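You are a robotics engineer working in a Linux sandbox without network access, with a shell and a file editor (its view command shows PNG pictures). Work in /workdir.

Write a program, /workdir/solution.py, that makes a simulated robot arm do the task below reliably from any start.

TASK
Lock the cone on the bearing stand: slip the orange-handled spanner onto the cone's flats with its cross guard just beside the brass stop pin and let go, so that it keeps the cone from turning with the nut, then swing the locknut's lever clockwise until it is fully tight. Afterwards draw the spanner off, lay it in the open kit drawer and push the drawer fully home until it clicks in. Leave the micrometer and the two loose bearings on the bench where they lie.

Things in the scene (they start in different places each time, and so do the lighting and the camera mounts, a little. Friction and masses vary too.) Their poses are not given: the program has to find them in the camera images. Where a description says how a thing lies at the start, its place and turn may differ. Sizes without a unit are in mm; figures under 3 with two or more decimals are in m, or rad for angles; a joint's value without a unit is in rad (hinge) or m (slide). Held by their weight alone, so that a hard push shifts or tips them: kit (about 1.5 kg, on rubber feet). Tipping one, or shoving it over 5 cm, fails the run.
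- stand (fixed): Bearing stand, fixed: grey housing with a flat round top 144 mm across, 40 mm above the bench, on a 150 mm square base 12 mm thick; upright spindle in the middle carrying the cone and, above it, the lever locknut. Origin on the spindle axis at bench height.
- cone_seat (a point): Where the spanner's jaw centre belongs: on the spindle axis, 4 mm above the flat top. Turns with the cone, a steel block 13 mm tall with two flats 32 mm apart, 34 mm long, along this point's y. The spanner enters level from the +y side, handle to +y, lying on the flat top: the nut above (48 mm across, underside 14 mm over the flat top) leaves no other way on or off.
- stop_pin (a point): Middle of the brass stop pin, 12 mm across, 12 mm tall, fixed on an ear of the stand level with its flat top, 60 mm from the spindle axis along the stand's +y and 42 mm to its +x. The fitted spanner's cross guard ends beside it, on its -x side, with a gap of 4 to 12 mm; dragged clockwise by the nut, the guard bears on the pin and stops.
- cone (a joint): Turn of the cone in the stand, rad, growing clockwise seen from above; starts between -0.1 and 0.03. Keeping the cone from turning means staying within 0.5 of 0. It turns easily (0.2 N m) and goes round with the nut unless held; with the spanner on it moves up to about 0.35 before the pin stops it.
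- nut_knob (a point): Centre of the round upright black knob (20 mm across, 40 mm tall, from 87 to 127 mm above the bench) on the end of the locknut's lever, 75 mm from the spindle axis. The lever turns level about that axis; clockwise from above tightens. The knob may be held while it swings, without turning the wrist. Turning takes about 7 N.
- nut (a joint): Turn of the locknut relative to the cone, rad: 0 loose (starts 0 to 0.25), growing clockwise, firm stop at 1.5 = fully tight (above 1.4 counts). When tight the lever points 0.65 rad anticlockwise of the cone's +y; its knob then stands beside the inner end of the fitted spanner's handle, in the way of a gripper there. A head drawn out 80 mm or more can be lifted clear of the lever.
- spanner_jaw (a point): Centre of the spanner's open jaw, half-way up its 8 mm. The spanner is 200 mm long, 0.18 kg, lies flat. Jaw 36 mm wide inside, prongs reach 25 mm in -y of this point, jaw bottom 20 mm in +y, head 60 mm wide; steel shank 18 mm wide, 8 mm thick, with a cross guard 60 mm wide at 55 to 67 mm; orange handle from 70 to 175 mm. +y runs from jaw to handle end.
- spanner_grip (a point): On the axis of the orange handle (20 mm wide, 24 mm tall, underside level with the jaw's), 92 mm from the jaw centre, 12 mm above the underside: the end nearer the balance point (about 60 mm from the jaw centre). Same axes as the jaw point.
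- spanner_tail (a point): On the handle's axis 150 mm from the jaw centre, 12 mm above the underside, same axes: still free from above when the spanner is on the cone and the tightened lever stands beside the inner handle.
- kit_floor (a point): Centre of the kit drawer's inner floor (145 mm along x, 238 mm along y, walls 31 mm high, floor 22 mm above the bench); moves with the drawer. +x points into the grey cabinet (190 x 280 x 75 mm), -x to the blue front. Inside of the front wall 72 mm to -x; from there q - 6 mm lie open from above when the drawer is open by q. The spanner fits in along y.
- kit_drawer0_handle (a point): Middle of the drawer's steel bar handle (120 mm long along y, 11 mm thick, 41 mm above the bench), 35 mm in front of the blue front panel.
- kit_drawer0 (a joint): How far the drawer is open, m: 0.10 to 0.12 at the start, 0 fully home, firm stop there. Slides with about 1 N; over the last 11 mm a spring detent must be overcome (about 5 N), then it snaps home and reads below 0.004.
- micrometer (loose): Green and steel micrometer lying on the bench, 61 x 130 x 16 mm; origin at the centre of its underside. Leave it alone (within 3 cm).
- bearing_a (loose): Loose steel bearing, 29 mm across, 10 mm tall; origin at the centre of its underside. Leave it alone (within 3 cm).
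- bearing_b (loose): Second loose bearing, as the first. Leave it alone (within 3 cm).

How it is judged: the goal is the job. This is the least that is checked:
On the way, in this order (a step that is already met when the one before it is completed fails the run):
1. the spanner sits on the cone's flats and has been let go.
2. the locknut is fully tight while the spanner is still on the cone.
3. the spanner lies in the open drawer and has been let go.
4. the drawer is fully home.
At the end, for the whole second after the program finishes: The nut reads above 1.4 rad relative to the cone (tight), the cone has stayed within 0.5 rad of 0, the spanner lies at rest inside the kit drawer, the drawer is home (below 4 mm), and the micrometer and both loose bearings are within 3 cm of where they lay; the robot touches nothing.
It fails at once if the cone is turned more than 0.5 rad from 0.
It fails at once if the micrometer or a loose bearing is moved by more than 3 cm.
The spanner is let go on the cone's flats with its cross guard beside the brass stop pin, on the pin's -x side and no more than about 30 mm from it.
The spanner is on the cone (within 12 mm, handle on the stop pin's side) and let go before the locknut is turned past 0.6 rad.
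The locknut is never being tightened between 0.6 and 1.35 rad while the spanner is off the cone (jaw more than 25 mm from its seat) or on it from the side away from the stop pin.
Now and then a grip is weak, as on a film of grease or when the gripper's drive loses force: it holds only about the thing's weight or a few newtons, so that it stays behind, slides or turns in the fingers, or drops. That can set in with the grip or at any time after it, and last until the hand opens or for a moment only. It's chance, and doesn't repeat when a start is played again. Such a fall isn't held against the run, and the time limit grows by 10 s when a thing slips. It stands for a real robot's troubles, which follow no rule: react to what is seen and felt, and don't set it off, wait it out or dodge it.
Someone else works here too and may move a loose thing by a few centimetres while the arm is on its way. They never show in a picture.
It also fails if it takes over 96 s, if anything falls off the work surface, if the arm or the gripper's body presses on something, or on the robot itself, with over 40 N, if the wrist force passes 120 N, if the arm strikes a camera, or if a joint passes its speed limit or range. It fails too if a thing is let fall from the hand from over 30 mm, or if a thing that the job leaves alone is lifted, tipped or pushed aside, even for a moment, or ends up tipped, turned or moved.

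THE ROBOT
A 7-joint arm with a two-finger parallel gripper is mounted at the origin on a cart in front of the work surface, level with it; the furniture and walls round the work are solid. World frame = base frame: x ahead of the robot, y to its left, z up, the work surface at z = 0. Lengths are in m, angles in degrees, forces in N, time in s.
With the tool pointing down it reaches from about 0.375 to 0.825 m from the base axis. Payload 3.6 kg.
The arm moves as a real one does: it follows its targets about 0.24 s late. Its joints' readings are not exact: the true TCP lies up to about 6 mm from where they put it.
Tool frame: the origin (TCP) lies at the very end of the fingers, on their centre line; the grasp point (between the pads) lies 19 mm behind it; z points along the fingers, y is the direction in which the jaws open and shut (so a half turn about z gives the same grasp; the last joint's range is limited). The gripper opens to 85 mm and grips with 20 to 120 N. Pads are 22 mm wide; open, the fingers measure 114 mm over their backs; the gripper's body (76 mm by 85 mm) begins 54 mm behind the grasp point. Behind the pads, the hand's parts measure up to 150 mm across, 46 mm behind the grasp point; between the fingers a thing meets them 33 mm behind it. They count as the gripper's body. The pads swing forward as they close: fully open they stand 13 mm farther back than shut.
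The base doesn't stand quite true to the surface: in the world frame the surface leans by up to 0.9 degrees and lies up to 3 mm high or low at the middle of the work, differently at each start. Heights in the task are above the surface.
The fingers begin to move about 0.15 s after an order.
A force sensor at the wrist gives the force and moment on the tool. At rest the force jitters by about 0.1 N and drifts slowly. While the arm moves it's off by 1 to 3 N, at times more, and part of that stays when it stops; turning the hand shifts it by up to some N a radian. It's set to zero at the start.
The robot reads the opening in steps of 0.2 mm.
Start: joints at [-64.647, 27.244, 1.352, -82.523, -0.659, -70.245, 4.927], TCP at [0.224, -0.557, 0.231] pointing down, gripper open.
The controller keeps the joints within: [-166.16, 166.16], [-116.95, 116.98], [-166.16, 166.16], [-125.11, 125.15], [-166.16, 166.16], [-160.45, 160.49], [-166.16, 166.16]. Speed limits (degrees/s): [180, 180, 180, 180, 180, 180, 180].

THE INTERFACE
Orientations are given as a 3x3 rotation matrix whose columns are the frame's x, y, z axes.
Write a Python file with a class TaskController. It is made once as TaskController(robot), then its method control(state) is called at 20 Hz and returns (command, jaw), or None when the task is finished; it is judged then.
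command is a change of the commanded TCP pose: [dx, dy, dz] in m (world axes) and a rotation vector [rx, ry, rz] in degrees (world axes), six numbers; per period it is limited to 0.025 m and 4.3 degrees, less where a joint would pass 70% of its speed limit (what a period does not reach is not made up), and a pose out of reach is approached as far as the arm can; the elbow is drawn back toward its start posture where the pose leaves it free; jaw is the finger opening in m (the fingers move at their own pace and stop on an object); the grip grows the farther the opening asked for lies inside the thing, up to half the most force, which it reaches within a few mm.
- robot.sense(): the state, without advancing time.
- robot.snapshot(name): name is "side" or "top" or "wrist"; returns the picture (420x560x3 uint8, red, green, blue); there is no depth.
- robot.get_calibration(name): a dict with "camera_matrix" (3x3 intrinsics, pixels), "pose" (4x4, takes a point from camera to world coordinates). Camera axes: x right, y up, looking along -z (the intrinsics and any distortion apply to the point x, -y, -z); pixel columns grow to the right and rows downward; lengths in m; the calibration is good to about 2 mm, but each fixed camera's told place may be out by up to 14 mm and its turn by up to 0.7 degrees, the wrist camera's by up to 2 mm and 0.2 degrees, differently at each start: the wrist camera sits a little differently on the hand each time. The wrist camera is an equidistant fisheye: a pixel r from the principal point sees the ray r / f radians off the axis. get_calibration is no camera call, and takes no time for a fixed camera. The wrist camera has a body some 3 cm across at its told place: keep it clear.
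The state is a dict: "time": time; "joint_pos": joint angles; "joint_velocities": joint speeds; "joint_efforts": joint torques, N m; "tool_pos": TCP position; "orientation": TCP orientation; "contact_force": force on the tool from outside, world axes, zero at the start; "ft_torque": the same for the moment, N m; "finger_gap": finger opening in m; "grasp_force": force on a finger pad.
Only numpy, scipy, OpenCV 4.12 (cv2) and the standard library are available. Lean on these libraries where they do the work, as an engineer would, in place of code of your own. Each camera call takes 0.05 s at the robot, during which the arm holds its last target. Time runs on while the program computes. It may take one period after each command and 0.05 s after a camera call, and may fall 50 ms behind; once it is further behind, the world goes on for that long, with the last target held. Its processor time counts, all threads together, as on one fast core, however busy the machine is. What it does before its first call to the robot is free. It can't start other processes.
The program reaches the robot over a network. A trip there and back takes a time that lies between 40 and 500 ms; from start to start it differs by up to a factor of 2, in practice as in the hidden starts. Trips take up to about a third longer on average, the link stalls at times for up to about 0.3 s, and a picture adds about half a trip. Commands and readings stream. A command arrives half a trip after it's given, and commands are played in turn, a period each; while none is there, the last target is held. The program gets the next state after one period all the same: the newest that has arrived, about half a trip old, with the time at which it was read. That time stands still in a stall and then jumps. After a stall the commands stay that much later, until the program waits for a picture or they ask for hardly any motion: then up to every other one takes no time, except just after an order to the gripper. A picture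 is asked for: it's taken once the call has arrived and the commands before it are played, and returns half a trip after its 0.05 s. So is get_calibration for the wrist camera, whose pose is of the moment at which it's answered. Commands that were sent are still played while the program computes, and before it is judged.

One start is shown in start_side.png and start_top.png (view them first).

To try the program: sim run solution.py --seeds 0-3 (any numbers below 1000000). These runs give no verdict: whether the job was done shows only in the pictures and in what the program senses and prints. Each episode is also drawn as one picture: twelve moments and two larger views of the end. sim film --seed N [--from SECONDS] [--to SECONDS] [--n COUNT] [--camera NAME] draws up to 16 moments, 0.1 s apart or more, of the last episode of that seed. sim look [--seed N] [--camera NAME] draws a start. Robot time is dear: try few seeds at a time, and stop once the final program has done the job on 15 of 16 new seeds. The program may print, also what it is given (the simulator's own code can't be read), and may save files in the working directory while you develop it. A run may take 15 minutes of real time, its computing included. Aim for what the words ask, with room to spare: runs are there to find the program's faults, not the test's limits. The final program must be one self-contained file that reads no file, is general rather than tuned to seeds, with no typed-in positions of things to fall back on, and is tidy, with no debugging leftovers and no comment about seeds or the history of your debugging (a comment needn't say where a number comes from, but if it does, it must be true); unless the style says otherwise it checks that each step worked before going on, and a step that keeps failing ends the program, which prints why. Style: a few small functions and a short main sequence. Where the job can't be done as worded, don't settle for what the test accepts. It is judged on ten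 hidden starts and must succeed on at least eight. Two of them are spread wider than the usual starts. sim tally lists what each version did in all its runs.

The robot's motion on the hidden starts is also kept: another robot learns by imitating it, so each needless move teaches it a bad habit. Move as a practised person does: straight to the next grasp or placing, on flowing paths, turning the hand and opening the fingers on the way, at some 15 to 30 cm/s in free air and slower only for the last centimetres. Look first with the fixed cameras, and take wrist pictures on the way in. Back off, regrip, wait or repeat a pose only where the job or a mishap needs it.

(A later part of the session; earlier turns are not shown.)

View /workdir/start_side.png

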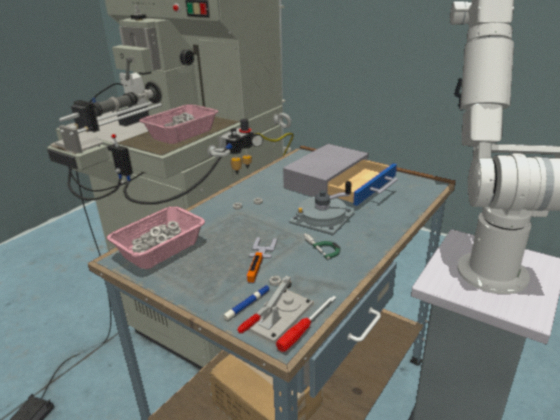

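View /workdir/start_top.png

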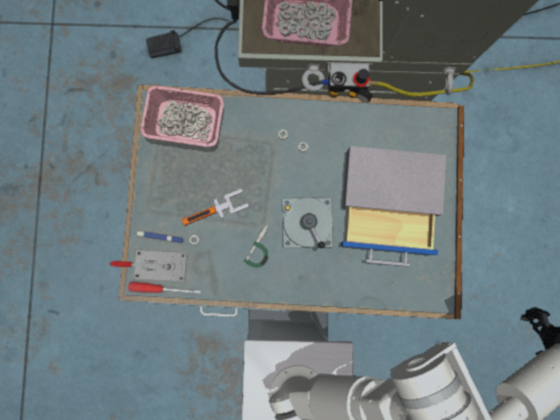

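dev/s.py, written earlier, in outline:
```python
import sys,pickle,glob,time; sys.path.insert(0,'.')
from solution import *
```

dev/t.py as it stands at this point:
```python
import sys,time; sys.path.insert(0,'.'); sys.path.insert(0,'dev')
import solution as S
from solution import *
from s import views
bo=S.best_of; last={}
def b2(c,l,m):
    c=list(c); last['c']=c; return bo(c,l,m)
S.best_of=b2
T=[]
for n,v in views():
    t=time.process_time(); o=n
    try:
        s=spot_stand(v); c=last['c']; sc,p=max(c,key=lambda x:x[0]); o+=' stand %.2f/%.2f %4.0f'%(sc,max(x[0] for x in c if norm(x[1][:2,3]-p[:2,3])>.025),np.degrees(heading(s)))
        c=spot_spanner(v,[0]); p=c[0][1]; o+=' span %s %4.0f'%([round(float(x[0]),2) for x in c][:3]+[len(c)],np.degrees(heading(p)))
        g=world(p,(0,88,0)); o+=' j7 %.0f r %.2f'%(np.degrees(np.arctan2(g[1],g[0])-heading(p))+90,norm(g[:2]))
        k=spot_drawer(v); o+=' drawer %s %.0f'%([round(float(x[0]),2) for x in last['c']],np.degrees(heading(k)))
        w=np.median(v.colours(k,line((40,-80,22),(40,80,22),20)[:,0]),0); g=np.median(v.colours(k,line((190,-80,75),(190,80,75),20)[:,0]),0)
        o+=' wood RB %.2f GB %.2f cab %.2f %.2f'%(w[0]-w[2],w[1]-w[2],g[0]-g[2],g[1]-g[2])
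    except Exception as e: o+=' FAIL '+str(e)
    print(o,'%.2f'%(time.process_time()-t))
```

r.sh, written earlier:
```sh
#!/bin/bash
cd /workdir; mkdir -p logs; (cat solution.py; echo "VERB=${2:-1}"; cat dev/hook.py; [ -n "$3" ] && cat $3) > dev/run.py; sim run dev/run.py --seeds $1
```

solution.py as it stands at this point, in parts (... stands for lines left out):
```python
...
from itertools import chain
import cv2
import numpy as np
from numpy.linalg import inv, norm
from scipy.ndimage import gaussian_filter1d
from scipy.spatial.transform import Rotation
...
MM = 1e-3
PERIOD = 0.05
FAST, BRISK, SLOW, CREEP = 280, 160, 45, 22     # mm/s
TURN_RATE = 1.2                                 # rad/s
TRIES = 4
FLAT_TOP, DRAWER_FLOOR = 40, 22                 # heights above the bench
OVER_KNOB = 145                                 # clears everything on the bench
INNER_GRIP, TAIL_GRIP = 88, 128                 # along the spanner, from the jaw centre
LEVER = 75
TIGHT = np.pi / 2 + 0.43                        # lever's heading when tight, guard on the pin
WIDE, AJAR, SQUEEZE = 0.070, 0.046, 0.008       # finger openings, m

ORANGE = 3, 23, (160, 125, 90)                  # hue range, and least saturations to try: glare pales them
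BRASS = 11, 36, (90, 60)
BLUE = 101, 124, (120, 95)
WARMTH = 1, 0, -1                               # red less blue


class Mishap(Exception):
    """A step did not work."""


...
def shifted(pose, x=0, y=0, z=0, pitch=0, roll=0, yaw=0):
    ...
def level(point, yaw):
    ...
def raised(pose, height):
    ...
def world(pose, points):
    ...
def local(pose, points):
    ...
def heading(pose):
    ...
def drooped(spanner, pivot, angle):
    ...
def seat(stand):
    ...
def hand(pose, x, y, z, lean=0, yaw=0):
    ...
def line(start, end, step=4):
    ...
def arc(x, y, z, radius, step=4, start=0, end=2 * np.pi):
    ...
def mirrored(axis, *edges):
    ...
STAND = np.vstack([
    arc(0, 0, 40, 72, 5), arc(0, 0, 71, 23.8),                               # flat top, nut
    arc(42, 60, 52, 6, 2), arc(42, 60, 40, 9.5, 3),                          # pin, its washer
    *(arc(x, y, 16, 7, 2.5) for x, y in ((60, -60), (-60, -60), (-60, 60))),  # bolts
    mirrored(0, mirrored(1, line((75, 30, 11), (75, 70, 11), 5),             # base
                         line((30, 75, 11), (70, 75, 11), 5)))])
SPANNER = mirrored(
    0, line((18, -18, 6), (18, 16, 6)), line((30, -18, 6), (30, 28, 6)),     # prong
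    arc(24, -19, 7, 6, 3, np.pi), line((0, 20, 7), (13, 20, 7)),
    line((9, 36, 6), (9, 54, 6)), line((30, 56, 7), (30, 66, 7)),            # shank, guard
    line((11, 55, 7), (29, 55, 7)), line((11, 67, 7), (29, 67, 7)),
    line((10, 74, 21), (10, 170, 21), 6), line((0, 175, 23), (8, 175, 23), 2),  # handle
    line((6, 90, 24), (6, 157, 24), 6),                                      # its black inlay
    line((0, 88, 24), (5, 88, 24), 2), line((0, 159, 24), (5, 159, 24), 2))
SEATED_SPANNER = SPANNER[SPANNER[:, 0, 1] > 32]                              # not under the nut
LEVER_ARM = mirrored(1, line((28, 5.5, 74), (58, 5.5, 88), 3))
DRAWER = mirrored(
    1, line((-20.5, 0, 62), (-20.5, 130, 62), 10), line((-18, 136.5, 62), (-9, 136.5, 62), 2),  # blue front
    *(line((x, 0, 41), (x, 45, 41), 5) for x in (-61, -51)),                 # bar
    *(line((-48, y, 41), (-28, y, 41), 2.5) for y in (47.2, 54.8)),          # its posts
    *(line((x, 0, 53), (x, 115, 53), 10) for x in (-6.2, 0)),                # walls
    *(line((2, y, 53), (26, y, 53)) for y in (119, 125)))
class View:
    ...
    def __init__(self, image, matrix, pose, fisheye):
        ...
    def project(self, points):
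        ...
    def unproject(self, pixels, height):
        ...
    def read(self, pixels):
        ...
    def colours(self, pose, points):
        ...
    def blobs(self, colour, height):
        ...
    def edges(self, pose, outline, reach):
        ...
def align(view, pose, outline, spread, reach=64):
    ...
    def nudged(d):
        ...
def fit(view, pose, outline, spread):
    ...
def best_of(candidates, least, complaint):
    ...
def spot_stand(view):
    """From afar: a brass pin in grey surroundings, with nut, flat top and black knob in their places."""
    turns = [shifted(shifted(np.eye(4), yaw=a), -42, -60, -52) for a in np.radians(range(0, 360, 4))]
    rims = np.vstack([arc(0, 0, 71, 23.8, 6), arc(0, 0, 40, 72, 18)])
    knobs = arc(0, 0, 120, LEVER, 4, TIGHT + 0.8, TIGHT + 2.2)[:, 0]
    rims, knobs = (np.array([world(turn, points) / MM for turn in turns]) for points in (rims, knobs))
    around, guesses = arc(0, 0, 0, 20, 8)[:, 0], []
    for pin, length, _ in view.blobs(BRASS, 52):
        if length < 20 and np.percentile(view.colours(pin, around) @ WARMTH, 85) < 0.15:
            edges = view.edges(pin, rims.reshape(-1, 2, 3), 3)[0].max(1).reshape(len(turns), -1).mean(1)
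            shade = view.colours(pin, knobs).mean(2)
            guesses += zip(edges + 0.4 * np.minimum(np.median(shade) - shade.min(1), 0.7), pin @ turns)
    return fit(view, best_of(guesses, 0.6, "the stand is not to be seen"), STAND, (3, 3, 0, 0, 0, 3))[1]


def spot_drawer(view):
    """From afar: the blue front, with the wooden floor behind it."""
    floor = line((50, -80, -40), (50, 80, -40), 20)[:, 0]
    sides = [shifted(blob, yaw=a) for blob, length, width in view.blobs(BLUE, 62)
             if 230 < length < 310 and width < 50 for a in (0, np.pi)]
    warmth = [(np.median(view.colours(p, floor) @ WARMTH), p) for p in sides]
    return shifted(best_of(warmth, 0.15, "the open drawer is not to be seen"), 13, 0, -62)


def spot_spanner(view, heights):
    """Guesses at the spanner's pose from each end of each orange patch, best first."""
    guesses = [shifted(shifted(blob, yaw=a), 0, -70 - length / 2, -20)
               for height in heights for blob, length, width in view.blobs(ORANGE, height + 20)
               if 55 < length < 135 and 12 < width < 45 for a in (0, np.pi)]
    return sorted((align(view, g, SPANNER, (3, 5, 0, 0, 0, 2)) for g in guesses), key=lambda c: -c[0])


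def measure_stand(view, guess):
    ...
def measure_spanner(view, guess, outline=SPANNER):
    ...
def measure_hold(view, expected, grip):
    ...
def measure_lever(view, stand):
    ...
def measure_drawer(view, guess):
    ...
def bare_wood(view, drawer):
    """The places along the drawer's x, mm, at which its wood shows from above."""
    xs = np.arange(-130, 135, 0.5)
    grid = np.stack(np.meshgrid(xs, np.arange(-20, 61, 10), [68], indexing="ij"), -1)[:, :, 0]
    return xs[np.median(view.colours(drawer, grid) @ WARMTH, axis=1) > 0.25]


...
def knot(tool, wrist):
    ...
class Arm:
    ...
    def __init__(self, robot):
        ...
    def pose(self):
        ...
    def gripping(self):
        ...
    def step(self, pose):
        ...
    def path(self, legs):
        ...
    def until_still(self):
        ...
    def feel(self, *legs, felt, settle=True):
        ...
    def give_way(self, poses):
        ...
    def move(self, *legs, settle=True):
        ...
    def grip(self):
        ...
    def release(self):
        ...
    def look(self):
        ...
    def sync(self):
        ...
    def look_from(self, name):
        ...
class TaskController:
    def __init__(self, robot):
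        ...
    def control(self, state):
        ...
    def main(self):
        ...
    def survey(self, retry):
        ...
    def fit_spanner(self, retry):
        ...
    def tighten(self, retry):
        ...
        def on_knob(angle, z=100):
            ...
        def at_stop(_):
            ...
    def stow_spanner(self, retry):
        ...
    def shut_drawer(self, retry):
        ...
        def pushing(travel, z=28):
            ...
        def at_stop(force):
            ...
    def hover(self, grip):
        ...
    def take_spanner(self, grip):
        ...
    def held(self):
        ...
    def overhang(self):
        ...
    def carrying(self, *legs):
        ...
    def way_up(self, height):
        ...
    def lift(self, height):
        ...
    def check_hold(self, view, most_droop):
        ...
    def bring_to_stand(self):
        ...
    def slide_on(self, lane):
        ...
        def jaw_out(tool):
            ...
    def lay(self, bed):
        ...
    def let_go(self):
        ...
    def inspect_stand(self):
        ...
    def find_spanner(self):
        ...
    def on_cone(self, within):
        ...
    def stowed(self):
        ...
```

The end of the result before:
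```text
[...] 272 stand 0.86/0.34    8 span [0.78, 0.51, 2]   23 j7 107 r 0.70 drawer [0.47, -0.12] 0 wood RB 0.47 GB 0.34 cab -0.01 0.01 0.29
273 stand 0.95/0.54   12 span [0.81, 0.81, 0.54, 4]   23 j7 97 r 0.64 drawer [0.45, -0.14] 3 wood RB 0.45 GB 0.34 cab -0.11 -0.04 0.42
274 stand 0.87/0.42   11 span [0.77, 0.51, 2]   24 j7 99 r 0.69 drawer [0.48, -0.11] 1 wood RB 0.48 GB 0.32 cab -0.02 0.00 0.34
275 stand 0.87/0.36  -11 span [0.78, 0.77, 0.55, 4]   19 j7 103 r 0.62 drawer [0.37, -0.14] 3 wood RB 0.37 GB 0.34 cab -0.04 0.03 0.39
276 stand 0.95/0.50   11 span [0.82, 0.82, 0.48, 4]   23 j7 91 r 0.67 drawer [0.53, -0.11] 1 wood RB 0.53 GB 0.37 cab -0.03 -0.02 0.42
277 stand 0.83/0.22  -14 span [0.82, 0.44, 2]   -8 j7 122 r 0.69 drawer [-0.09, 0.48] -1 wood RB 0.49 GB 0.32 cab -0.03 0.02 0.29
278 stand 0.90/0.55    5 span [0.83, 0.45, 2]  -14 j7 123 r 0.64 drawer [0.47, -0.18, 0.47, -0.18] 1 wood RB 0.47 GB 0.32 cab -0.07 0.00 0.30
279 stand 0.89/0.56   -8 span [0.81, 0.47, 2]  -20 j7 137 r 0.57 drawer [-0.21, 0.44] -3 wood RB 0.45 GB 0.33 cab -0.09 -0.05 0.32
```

```bash
cd /workdir && cat > dev/w.py <<'E'
import sys,pickle,glob,os; sys.path.insert(0,'.'); sys.path.insert(0,'dev')
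from solution import *
np.set_printoptions(precision=2,suppress=True,linewidth=250)
from s import views
for n,v in views():
    if n in('216','224','228','236','246','247','259'):
        c=spot_spanner(v,[0]); print(n,[(round(float(s),2),(p[:2,3]*1e3).round(),round(np.degrees(heading(p)))) for s,p in c])
for f in sorted(glob.glob('logs/*.pkl'),key=os.path.getmtime):
    L=pickle.load(open(f,'rb')); F=[x for x in L['fits'] if x[5]==(2,5,2,0,0,1)]
    if not F: continue
    F=[x for x in F if x[0]==F[-1][0]]; k,_,D,*_=max(F,key=lambda x:x[4])
    for kk,D2 in((k,D),(-1,shifted(D,110))):
        t,im,K,P,tool=L['views'][kk]; v=View(im,K,P,True)
        xs=np.arange(-130,200,20); grid = np.stack(np.meshgrid(xs, np.arange(-20, 61, 10), [68], indexing="ij"), -1)[:, :, 0]
        print(f[5:],(100*np.median(v.colours(D2,grid)@[.5,.5,-1],axis=1)).astype(int),v.project(world(D2,grid[-3,4])).round())
E
python3 dev/w.py
```

```text
216 [(0.83, array([565., 157.]), -30), (0.83, array([563., 156.]), -30), (0.7, array([ 926., -240.]), 2), (0.65, array([936., -36.]), 172), (0.46, array([682., 367.]), 152), (0.46, array([679., 369.]), 151)]
224 [(0.8, array([479., 148.]), -42), (0.79, array([479., 147.]), -41), (0.66, array([ 919., -101.]), -172), (0.63, array([ 905., -226.]), 3), (0.62, array([907., -14.]), 174), (0.57, array([ 954., -288.]), 13), (0.43, array([642., 326.]), 137), (0.43, array([642., 326.]), 136)]
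228 [(0.83, array([643., 312.]), 25), (0.83, array([642., 312.]), 25), (0.7, array([ 916., -237.]), 2), (0.66, array([924., -30.]), 172), (0.57, array([ 904., -148.]), 4), (0.55, array([516., 520.]), -144), (0.54, array([512., 518.]), -142), (0.51, array([901.,  68.]), 177)]
236 [(0.83, array([628., 280.]), 25), (0.72, array([ 906., -206.]), 5), (0.65, array([905.,   1.]), 174), (0.58, array([ 891., -105.]), 5), (0.54, array([880.,  96.]), 179), (0.53, array([528., 500.]), -155)]
246 [(0.83, array([555., 310.]), 8), (0.71, array([919., -97.]), -175), (0.69, array([ 904., -224.]), 4), (0.66, array([ 935., -242.]), 14), (0.64, array([901., -17.]), 176), (0.48, array([518., 550.]), -171)]
247 [(0.76, array([506., 243.]), -19), (0.7, array([ 899., -211.]), 3), (0.68, array([905.,  -8.]), -179), (0.46, array([589., 471.]), 160)]
259 [(0.84, array([530., 217.]), -30), (0.71, array([ 915., -221.]), 5), (0.67, array([913., -18.]), -178), (0.58, array([ 899., -135.]), 6), (0.52, array([889.,  83.]), 179), (0.45, array([651., 427.]), 150)]
522_7.pkl [ -6  -6  -6  -6  -1  -5 -70  31   1   1  32  33  -2  -2  -2  -2  -2] [113. 118.]
522_7.pkl [ -6  -6  -4  -6  -5 -58 -69  -2  -2  -2  -2  -2  -2  -2  -2  -2  -2] [-28. 245.]
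664_25.pkl [ -6  -7  -7  -7  -2  -7 -69  29  -1   1  31  31   2   0   0   0   0] [112. 136.]
664_25.pkl [ -6  -7  -6  -7  -2  -6 -70   0   0   0   0   0   0   0   0   0   0] [-23. 244.]
616_15.pkl [-10 -10  21  -5  -1  -5 -47  28   0   0  30  30  29   2   2   2   2] [108. 131.]
616_15.pkl [ -5  -5  -5  -5  -1  -6 -65   1   1   1   2   2   2   2   1   2   2] [-19. 243.]
606_-27.pkl [ -2  -2  -2  -2  -1  -2 -68  32  35   0  34  34   0   1   1   1   1] [110. 126.]
606_-27.pkl [ -2  -2  -2  -1   0  -1 -65   1   1   1   1   2   1   1   1   2   1] [-24. 244.]
622_3.pkl [-10  20  -6  -5  -5  -5 -63  33  34   0  31  31   1   1   1   1   1] [109. 118.]
622_3.pkl [ -6  -6  -5  -5  -5 -54   0   1   1   1   1   1   1   1   1   1   1] [-33. 243.]
628_160.pkl [  0   0   0   0   2   0 -65  32  -1   1  35  35   1   3   3   3   3] [100. 131.]
628_160.pkl [  0   0   0   0   2   1 -59   3   3   3   3   3   4   3   3   3   3] [-23. 246.]
668_34.pkl [ -7  -7  -7  -7   0  -6 -58  28   0   0  30  30   0  -1  -1  -2  -2] [105. 135.]
668_34.pkl [ -7  -6  -5  -6   0  -7 -59  -2  -1  -1  -1  -2  -1  -2  -2  -1  -1] [-25. 247.]
590_-37.pkl [ -4  -4  -4  -4  -3  -5 -52  23   0   0  27  30   4   3   3   3   3] [107. 132.]
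590_-37.pkl [ -4  -4  -3  -4  -4 -46 -57   3   3   3   3   3   3   3   3   3   3] [-31. 246.]
663_36.pkl [ -8  -8  -8  -7  -1  -8 -67  32  -1  -2  31  32  -2  -2  -2  -2  -3] [107. 190.]
663_36.pkl [ -8  -8  -6  -8  -7 -53 -68  -2  -2  -2  -2  -2  -2  -2  -2  -2  -2] [-32. 245.]
668_33.pkl [ -6  -7  -7  -6   0  -6 -60  29   0   0  27  27   0  -1  -1  -1  -1] [114. 204.]
668_33.pkl [ -6  -7  -5  -5   0  -7 -59  -2  -1  -1  -1  -1  -2  -1  -1  -1  -1] [-23. 249.]
540_35.pkl [ -5  -5  -6  -5   0  -6 -59  26   2  23  31  31  28   1   1   1   1] [105. 140.]
540_35.pkl [ -5  -5  -6  -4   0  -6 -66   2   1   1   1   1   1   1   1   1   1] [-22. 247.]
586_15.pkl [ 19  -6  -5  -5  -1  -5 -62  32  30   0  30  28   2   2   2   2   2] [116. 129.]
586_15.pkl [ -6  -6  -4  -1  -6 -31  -4   2   2   2   2   2   2   2   2   2   2] [-38. 244.]
669_36.pkl [ -7  -7  -7  -6  -1  -6 -59  26   0   0  29  29   0  -1  -2  -1  -1] [109. 122.]
669_36.pkl [ -6  -7  -7  -6   0  -6 -60  -2  -1  -1  -1  -2  -1  -1  -1  -1  -2] [-26. 245.]
665_35.pkl [ -8  -8  -8  -8  -2  -7 -70  31   0   0  32  32  -2  -2  -2  -3  -3] [105. 120.]
665_35.pkl [ -8  -8  -6  -6  -7 -55 -69  -2  -2  -2  -2  -2  -2  -2  -3  -2  -3] [-31. 246.]
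624_78.pkl [ 22  -3  -3  -3  -2  -2 -65  32  11   0  31  33  33   3   3   3   3] [122. 183.]
624_78.pkl [ -3  -3  -2  -2   0  -2 -58   3   3   3   3   3   3   3   4   3   3] [-22. 246.]
567_54.pkl [ -6  -6  -6  -6  -3  -5 -67  32  32   0  33  32   0   0   0   0  -1] [112. 115.]
567_54.pkl [ -6  -6  -5  -4   0  -5 -44   0   0   0   0   0   0   0   0   0   0] [-27. 245.]
```

```bash
cd /workdir && python3 - <<'E'
s=open('solution.py').read()
def rep(a,b):
    global s
    assert s.count(a)==1,a
    s=s.replace(a,b)
rep("WARMTH = 1, 0, -1                               # red less blue","WARMTH = 0.5, 0.5, -1                           # yellow less blue")
rep("@ WARMTH, 85) < 0.15:","@ WARMTH, 85) < 0.23:")
rep('best_of(warmth, 0.15,','best_of(warmth, 0.12,')
rep('''from each end of each orange patch, best first''','''from each end of each orange patch within reach, best first''')
rep('''               if 55 < length < 135 and 12 < width < 45 for a in (0, np.pi)]''','''               if 55 < length < 135 and 12 < width < 45 and norm(blob[:2, 3]) < 0.86 for a in (0, np.pi)]''')
rep('''at which its wood shows from above."""
    xs = np.arange(-130, 135, 0.5)''','''at which its wood shows, warmer than the cabinet behind."""
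    xs = np.arange(-130, 150, 0.5)''')
rep('''    return xs[np.median(view.colours(drawer, grid) @ WARMTH, axis=1) > 0.25]''','''    warmth = np.median(view.colours(drawer, grid) @ WARMTH, axis=1)
    return xs[warmth > np.median(warmth[xs > 135]) + 0.17]''')
open('solution.py','w').write(s)
E
python3 dev/t.py | awk '{print $1,$3,$4,$6,$7,$8,$9,$NF, ($0~/FAIL/?$0:"")}' | column -c 200
dev/r.sh 20,214,265,243 2 | grep -v drawn
```

```text
seed 20: ran (39.2 s, 0.44 s of it while the program computed)
  peaks (forces smoothed over 0.04 s; joint_speed as a share of its limit): {'wrist_N': 17.68, 'joint_speed': 0.41}; upsets: ['spanner was moved 26 mm at 3.0 s']
  printed:
      t=3.7 v0 n=284 sc=0.56 [503.1  70.2   0.8] [0.  0.  1.8]  d [-0.4  1.   0.8] [ 0.  -0.  -0.6]
      t=5.7 v1 n=156 sc=0.23 [526.3 217.6   6.2] [  0.   -0.  -13.4]  d [-15.6 -10.4   5.5] [ 0.   0.  -1.9]
      t=5.7 v1 n=156 sc=0.84 [519.5 242.7  -0.8] [  0.   -0.  -11.3]  d [-0.2  0.2 -1.5] [ 0. -0.  0.]
      t=8.6 v2 n=116 sc=0.80 [518.6 242.5  50.3] [  2.2  -0.2 -10.9]  d [-0.9 -0.8 -5.8] [2.2 0.  0.5]
      hold t=8.6 droop 2.2 [-0.9 -1.4 -2.3] [-0.  -0.   0.5] sc 0.80
      t=10.1 v3 n=116 sc=0.81 [499.4 127.6  71.9] [ 0.4 -0.1  3.8]  d [-0.2  0.4 -1.2] [ 0.3  0.  -0.1]
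      hold t=10.1 droop 0.3 [-0.2  0.4 -1.2] [-0.1  0.1 -0.1] sc 0.81
      t=10.1 v3 n=102 sc=0.58 [500.3  70.7  -1.5] [0.  0.  1.4]  d [-2.8  0.6 -2.3] [-0.  -0.  -0.4]
      slide 2.3s [array([-0.6, 48.4,  5.1]), array([-0.4, 37.2,  3.5]), array([-1. , 24.5,  3.3])] [-0.3  0.1  3.5] Fmax [0.6 2.2 6.7]
      t=14.9 v4 n=284 sc=0.58 [500.9  69.8   1.1] [-0.  -0.   2.1]  d [ 0.1 -0.2  1.1] [-0.   0.   0.2]
      t=14.9 v4 n=98 sc=0.89 [499.5  69.6  40.2] [-0.  -0.   3.5]  d [-0.6 -1.1 -1.7] [-0.  -0.   0.3]
      t=14.9 v4 n=98 sc=0.89 [499.8  69.1  41.4] [-0.  -0.   3.6]  d [ 0.  -0.3 -0.5] [-0.  -0.   0.1]
       measure_lever 2.17
    log 501_70
      t=22.5 v5 n=98 sc=0.89 [501.3  71.3  39.4] [-0.   0.  -3.8]  d [ 0.3  1.5 -1.7] [-0.  -0.  -0.1]
      t=22.5 v5 n=98 sc=0.89 [501.1  71.2  39.3] [-0.   0.  -3.9]  d [-0.3  0.3 -1.8] [-0.  -0.  -0.2]
       measure_lever 0.39
      t=26.5 v6 n=144 sc=0.86 [509.7 188.9 133. ] [ 2.4  0.  -2.8]  d [-0.5 -0.4  1.2] [-0.5 -0.   0.1]
      hold t=26.5 droop -0.5 [-0.5 -0.4  1.2] [-2.8 -0.1  0.1] sc 0.86
      t=29.2 v7 n=144 sc=0.89 [ 533.6 -302.8  145.9] [ 2.2 -0.1 -6.7]  d [ 0.2 -0.2  0.4] [ 2.1 -0.   0.1]
      hold t=29.2 droop 2.1 [ 0.2 -0.8  5.2] [-0.1  0.   0.1] sc 0.89
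      t=29.2 v7 n=174 sc=0.76 [ 497.9 -239.4    4.3] [-0.  0. -8.]  d [-1.5 13.   3.5] [-0. -0. -1.]
      t=29.2 v7 n=174 sc=0.75 [ 497.9 -239.3    4. ] [ 0.  -0.  -7.9]  d [-1.6  1.   3.2] [ 0.   0.  -0.9]
      t=29.2 v7 n=174 sc=0.75 [ 497.9 -239.4    3.7] [-0.  0. -8.]  d [ -1.6 -11.1   3. ] [-0. -0. -1.]
      t=32.9 v8 n=156 sc=0.86 [ 535.5 -318.1   26.9] [ 0.  -0.  -7.7]  d [0.7 2.3 0.6] [0.  0.  0.3]
      t=32.9 v8 n=156 sc=0.86 [ 535.7 -318.1   26.9] [-0.   0.  -7.6]  d [ 0.1 -0.1  0.6] [-0.   0.   0.1]
      in drawer True [ 48.3 -72.7  22.6] [0.  0.  0.4] open 101.0
      wood [-3.5 -3. ]
    Done: nut tight, spanner in the drawer, drawer home.
      F {'fit_spanner/take_spanner': 21, 'fit_spanner/bring_to_stand': 11, 'tighten/grip': 13, 'tighten/feel': 20, 'tighten/release': 15, 'shut_drawer/feel': 12} j7max 139 j4 -117 weak []
seed 214: ran (40.47 s, 0.57 s of it while the program computed)
  peaks (forces smoothed over 0.04 s; joint_speed as a share of its limit): {'wrist_N': 22.2, 'joint_speed': 0.39}; upsets: ['spanner was moved 24 mm at 3.1 s']
  printed:
      t=3.9 v0 n=284 sc=0.65 [585.   21.6  -0. ] [  0.   -0.  -10.4]  d [ 0.5  0.9 -0. ] [ 0.  -0.  -0.1]
      t=5.7 v1 n=156 sc=0.33 [576.2 156.5  -3. ] [ -0.    0.  -15.3]  d [ 3.3 -5.2 -2.9] [-0.  -0.   1.9]
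      t=5.7 v1 n=156 sc=0.83 [585.4 143.4   1.4] [ -0.    0.  -16.9]  d [-0.1 -0.5  1.4] [-0. -0. -0.]
      t=8.9 v2 n=114 sc=0.82 [584.7 142.9  56.6] [  0.9  -0.1 -16.7]  d [-0.5 -0.9 -1.6] [ 0.9 -0.   0.3]
      hold t=8.9 droop 0.9 [-0.5 -0.9 -1.6] [-0.   0.   0.3] sc 0.82
      t=10.3 v3 n=116 sc=0.82 [592.9  78.9  73.1] [ 0.2 -0.  -8.5]  d [-0.3  0.1  1.2] [ 0.2 -0.  -0.2]
      hold t=10.3 droop 0.2 [-0.3  0.1  1.2] [-0.1 -0.  -0.2] sc 0.82
      t=10.3 v3 n=102 sc=0.68 [582.1  19.9  -0.7] [ -0.    0.  -11.1]  d [-2.6 -2.2 -0.7] [-0.  -0.  -0.7]
      slide 2.5s [array([-0.4, 47.7,  5.2]), array([-1.1, 37.4,  2. ]), array([-0.7, 25.8,  3. ])] [-0.4  1.2  3. ] Fmax [1.1 1.1 0.9]
      t=15.6 v4 n=284 sc=0.68 [583.2  20.3  -0.3] [ -0.    0.  -10.4]  d [ 0.3  0.5 -0.3] [-0. -0.  0.]
      t=15.6 v4 n=98 sc=0.84 [582.4  16.5  44.5] [ 0.  -0.  -8.5]  d [ 1.2 -4.2  2.2] [ 0.  -0.   0.7]
      t=15.6 v4 n=98 sc=0.84 [582.2  16.6  44.2] [-0.   0.  -8.5]  d [ 0.1 -1.8  2. ] [-0.  0.  0.]
       measure_lever 2.14
    log 583_20
      t=23.4 v5 n=98 sc=0.88 [583.7  21.1  41. ] [  0.   -0.  -15.8]  d [0.3 1.  1.3] [0.  0.  0.3]
      t=23.4 v5 n=98 sc=0.88 [583.4  20.9  41.3] [ -0.    0.  -15.9]  d [-0.2 -0.7  1.5] [-0.   0.  -0.2]
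       measure_lever 0.4
      t=27.5 v6 n=140 sc=0.87 [616.7 133.7 133.3] [  2.5  -0.4 -15.1]  d [-1.1 -0.2 -2.5] [ 0.1  0.  -0.2]
      hold t=27.5 droop 0.1 [-1.1 -0.2 -2.5] [-2.4  0.  -0.2] sc 0.87
      t=30.1 v7 n=140 sc=0.90 [ 464.8 -307.   146. ] [ 2.4  0.  -0.6]  d [-0.  -0.4  1.5] [ 2.4  0.  -0. ]
      hold t=30.1 droop 2.4 [-0.  -1.2  6.8] [-0. -0. -0.] sc 0.90
      t=30.1 v7 n=174 sc=0.78 [ 421.6 -254.5   -2.2] [-0.   0.  -0.5]  d [-2.6  7.1 -2.2] [-0.   0.   0.4]
      t=30.1 v7 n=174 sc=0.77 [ 421.8 -254.6   -2.2] [-0.   0.  -0.4]  d [-2.4 -5.  -2.2] [-0.   0.   0.5]
      t=30.1 v7 n=174 sc=0.77 [ 421.7 -254.6   -2.3] [ 0.  -0.  -0.4]  d [ -2.5 -16.9  -2.3] [0.  0.  0.5]
      t=33.9 v8 n=156 sc=0.88 [ 476.  -329.1   19. ] [ 0.  -0.  -0.5]  d [ 0.2  0.9 -0.8] [ 0. -0. -0.]
      t=33.9 v8 n=156 sc=0.88 [ 476.2 -329.2   19.4] [ 0.  -0.  -0.5]  d [ 0.2 -0.1 -0.4] [ 0.  0. -0.]
      in drawer True [ 55.1 -74.3  21.6] [ 0.  -0.  -0.1] open 115.5
      wood [-6.  -5.5]
    Done: nut tight, spanner in the drawer, drawer home.
      F {'tighten/feel': 15, 'tighten/release': 20, 'shut_drawer/feel': 16, 'shut_drawer/move': 20} j7max 136 j4 -121 weak []
seed 265: ran (39.63 s, 0.53 s of it while the program computed)
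  peaks (forces smoothed over 0.04 s; joint_speed as a share of its limit): {'wrist_N': 22.75, 'joint_speed': 0.39}; upsets: ['spanner was moved 26 mm at 4.5 s']
  printed:
      t=4.0 v0 n=284 sc=0.64 [607.5  32.8  -0.7] [0.  0.  8.7]  d [ 0.2  1.3 -0.7] [ 0.  -0.  -0.3]
      t=5.7 v1 n=156 sc=0.61 [533.7 182.2  -8.3] [  0.   -0.  -18.6]  d [-2.8 19.6 -7.6] [ 0.  -0.  -0.4]
      t=5.7 v1 n=156 sc=0.85 [536.4 191.6  -4. ] [  0.   -0.  -18.8]  d [-0.4  0.5 -3.2] [ 0.   0.  -0.2]
      t=8.7 v2 n=114 sc=0.82 [536.2 191.8  53.1] [  0.4  -0.  -18.6]  d [ 0.5 -0.5  0.7] [0.4 0.  0.2]
      hold t=8.7 droop 0.4 [ 0.5 -0.5  0.7] [ 0.  -0.1  0.2] sc 0.82
      t=10.1 v3 n=114 sc=0.84 [597.3  87.8  74.6] [-0.9 -0.2 10.7]  d [ 0.1 -0.3  2. ] [-0.8 -0.   0.1]
      hold t=10.1 droop -0.8 [ 0.1 -0.3  2. ] [0.  0.1 0.1] sc 0.84
      t=10.1 v3 n=102 sc=0.69 [604.8  31.3  -3.8] [0.  0.  8.1]  d [-2.8 -1.1 -3. ] [ 0.   0.  -0.5]
      slide 2.5s [array([-0.7, 47.9,  4.7]), array([-0.9, 37.8,  3.7]), array([-0.3, 25.3,  3.7])] [-0.3  0.9  3.2] Fmax [3.5 3.3 2. ]
      t=15.1 v4 n=284 sc=0.66 [605.   31.7  -2.5] [-0.  -0.   8.7]  d [-0.1  1.  -2.5] [-0.   0.   0.1]
      t=15.1 v4 n=98 sc=0.89 [604.7  30.3  38.4] [ 0.   0.  11.3]  d [ 0.1 -1.5 -0.9] [0.  0.  1.2]
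      t=15.1 v4 n=98 sc=0.88 [604.6  30.5  38.3] [-0.  -0.  11.3]  d [-0.   0.2 -1. ] [-0. -0. -0.]
       measure_lever 2.1
    log 605_32
      t=22.6 v5 n=98 sc=0.89 [606.2  32.8  36. ] [-0.  -0.   2.8]  d [ 1.3  1.1 -1.6] [-0.   0.  -0.1]
      t=22.6 v5 n=98 sc=0.89 [606.2  32.8  36.2] [-0.  -0.   2.9]  d [ 0.   0.7 -1.4] [-0. -0.  0.]
       measure_lever 0.38
      t=26.8 v6 n=140 sc=0.88 [603.3 151.3 128.5] [4.7 0.1 3.5]  d [-0.8  0.5 -6.1] [ 2.6  0.  -0.1]
      hold t=26.8 droop 2.6 [-0.8 -0.3 -0.3] [-2.2  0.  -0.1] sc 0.88
      t=29.2 v7 n=140 sc=0.90 [ 538.  -271.1  138.8] [ 4.7 -0.2 -5.4]  d [ 0.   0.8 -4.7] [ 4.7 -0.   0. ]
      hold t=29.2 droop 4.7 [ 0.  -0.9  5.8] [-0. -0.  0.] sc 0.90
      t=29.2 v7 n=174 sc=0.76 [ 501.6 -209.7   -0.9] [ 0.  -0.  -6.1]  d [-2.  11.7 -0.1] [ 0.  -0.  -0.8]
      t=29.2 v7 n=174 sc=0.76 [ 501.6 -209.3   -1.3] [ 0.  -0.  -6.2]  d [-2.1  0.  -0.6] [ 0.  -0.  -0.8]
      t=29.2 v7 n=174 sc=0.76 [ 501.4 -209.5   -1.2] [ 0.  -0.  -6.2]  d [ -2.2 -12.2  -0.4] [ 0.  -0.  -0.8]
      t=33.0 v8 n=156 sc=0.87 [ 545.6 -288.3   20.8] [-0.   0.  -5.8]  d [ 0.7  1.5 -0.4] [-0.  -0.   0.3]
      t=33.0 v8 n=156 sc=0.87 [ 545.5 -288.3   20.8] [-0.   0.  -5.8]  d [-0.1  0.1 -0.4] [-0.   0.  -0.1]
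      in drawer True [ 52.2 -73.5  21.6] [-0.  -0.   0.3] open 109.0
      wood [-4.  -3.5]
    Done: nut tight, spanner in the drawer, drawer home.
      F {'tighten/feel': 16, 'tighten/release': 23, 'shut_drawer/feel': 21, 'shut_drawer/move': 17} j7max 139 j4 -115 weak []
seed 243: ran (39.96 s, 0.5 s of it while the program computed)
  peaks (forces smoothed over 0.04 s; joint_speed as a share of its limit): {'wrist_N': 20.85, 'joint_speed': 0.4}
  printed:
      t=4.1 v0 n=284 sc=0.67 [542.8 100.8  -0.2] [ 0.   0.  14.4]  d [-1.  -0.7 -0.2] [ 0. -0. -0.]
      t=5.9 v1 n=156 sc=0.82 [634.  263.5   4.7] [ 0.   0.  25.2]  d [-4.6  0.7  4.9] [ 0.   0.  -1.5]
      t=5.9 v1 n=156 sc=0.82 [634.1 263.3   4.9] [ 0.   0.  25.4]  d [-1.   0.7  5.1] [ 0.  -0.  -0.4]
      t=8.7 v2 n=114 sc=0.82 [634.4 263.3  59.3] [ 1.   0.2 25.7]  d [-0.8 -0.5 -1.9] [ 1.  -0.   0.5]
      hold t=8.7 droop 1.0 [-0.8 -0.5 -1.9] [-0.   0.   0.5] sc 0.82
      t=10.3 v3 n=114 sc=0.81 [528.2 155.5  73.2] [-0.9 -0.3 16.8]  d [ 0.3 -0.1  1.7] [-1.  -0.   0.3]
      hold t=10.3 droop -1.0 [ 0.3 -0.1  1.7] [-0.1  0.1  0.3] sc 0.81
      t=10.3 v3 n=102 sc=0.67 [541.3  98.8   0.4] [ 0.   0.  14.4]  d [-1.9 -1.5  0.6] [ 0.  -0.  -0.1]
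      slide 2.4s [array([ 0. , 47.9,  5.7]), array([-0.1, 37.9,  3.9]), array([-0.4, 24.3,  3. ])] [-0.2  1.   2.8] Fmax [0.8 0.8 0.8]
      t=15.3 v4 n=284 sc=0.66 [541.1  97.7   0.5] [ 0.   0.  14.6]  d [-0.9 -0.3  0.5] [0.  0.  0.1]
      t=15.3 v4 n=98 sc=0.87 [540.8  94.7  46.8] [ 0.   0.  15.8]  d [-1.5 -4.3  3.5] [ 0.   0.  -0.6]
      t=15.3 v4 n=98 sc=0.87 [540.9  94.4  47.6] [-0.  -0.  15.7]  d [-0.2 -2.9  4.4] [-0.   0.  -0.3]
       measure_lever 2.15
    log 541_98
      t=22.8 v5 n=98 sc=0.87 [542.4  98.7  43.3] [-0. -0.  9.]  d [1.4 0.8 2.7] [-0.  -0.   0.1]
      t=22.8 v5 n=98 sc=0.88 [542.6  98.7  43. ] [-0. -0.  9.]  d [ 0.2 -1.4  2.5] [-0.  -0.   0.1]
       measure_lever 0.39
      t=27.0 v6 n=140 sc=0.86 [526.3 215.3 134.2] [2.2 0.1 9.6]  d [-1.5  0.5 -2.5] [ 0.   0.  -0.2]
      hold t=27.0 droop 0.0 [-1.5  0.5 -2.5] [-2.1  0.1 -0.2] sc 0.86
      t=29.7 v7 n=140 sc=0.89 [ 455.9 -280.   146.1] [1.6 0.1 5.9]  d [ 0.  -0.4  1.8] [ 1.5 -0.   0. ]
      hold t=29.7 droop 1.5 [ 0.  -0.4  1.8] [-0.1 -0.   0. ] sc 0.89
      t=29.7 v7 n=174 sc=0.73 [ 410.3 -232.8   -0.7] [-0.  -0.   6.1]  d [-0.5  4.9 -0.5] [-0.  -0.   0.1]
      t=29.7 v7 n=174 sc=0.73 [ 410.6 -233.    -0.1] [0.  0.  6.1]  d [-0.2 -7.3  0.1] [0.  0.  0.2]
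      t=29.7 v7 n=174 sc=0.73 [ 410.4 -232.7   -0.4] [0.  0.  6.1]  d [ -0.3 -19.   -0.2] [0.  0.  0.2]
      t=33.5 v8 n=156 sc=0.86 [ 471.8 -300.8   20.8] [-0.  -0.   6.3]  d [ 1.3  0.8 -0.8] [-0.  -0.   0.1]
      t=33.5 v8 n=156 sc=0.86 [ 471.8 -300.9   20.6] [-0.  -0.   6.3]  d [ 0.1 -0.  -1. ] [-0. -0. -0.]
      in drawer True [ 53.8 -74.2  21.2] [-0.   0.   0.1] open 111.0
      wood [-4.5]
    Done: nut tight, spanner in the drawer, drawer home.
      F {'tighten/feel': 16, 'tighten/release': 21, 'shut_drawer/feel': 14, 'shut_drawer/move': 11} j7max 118 j4 -122 weak []
4 run
bash: column: command not found
```

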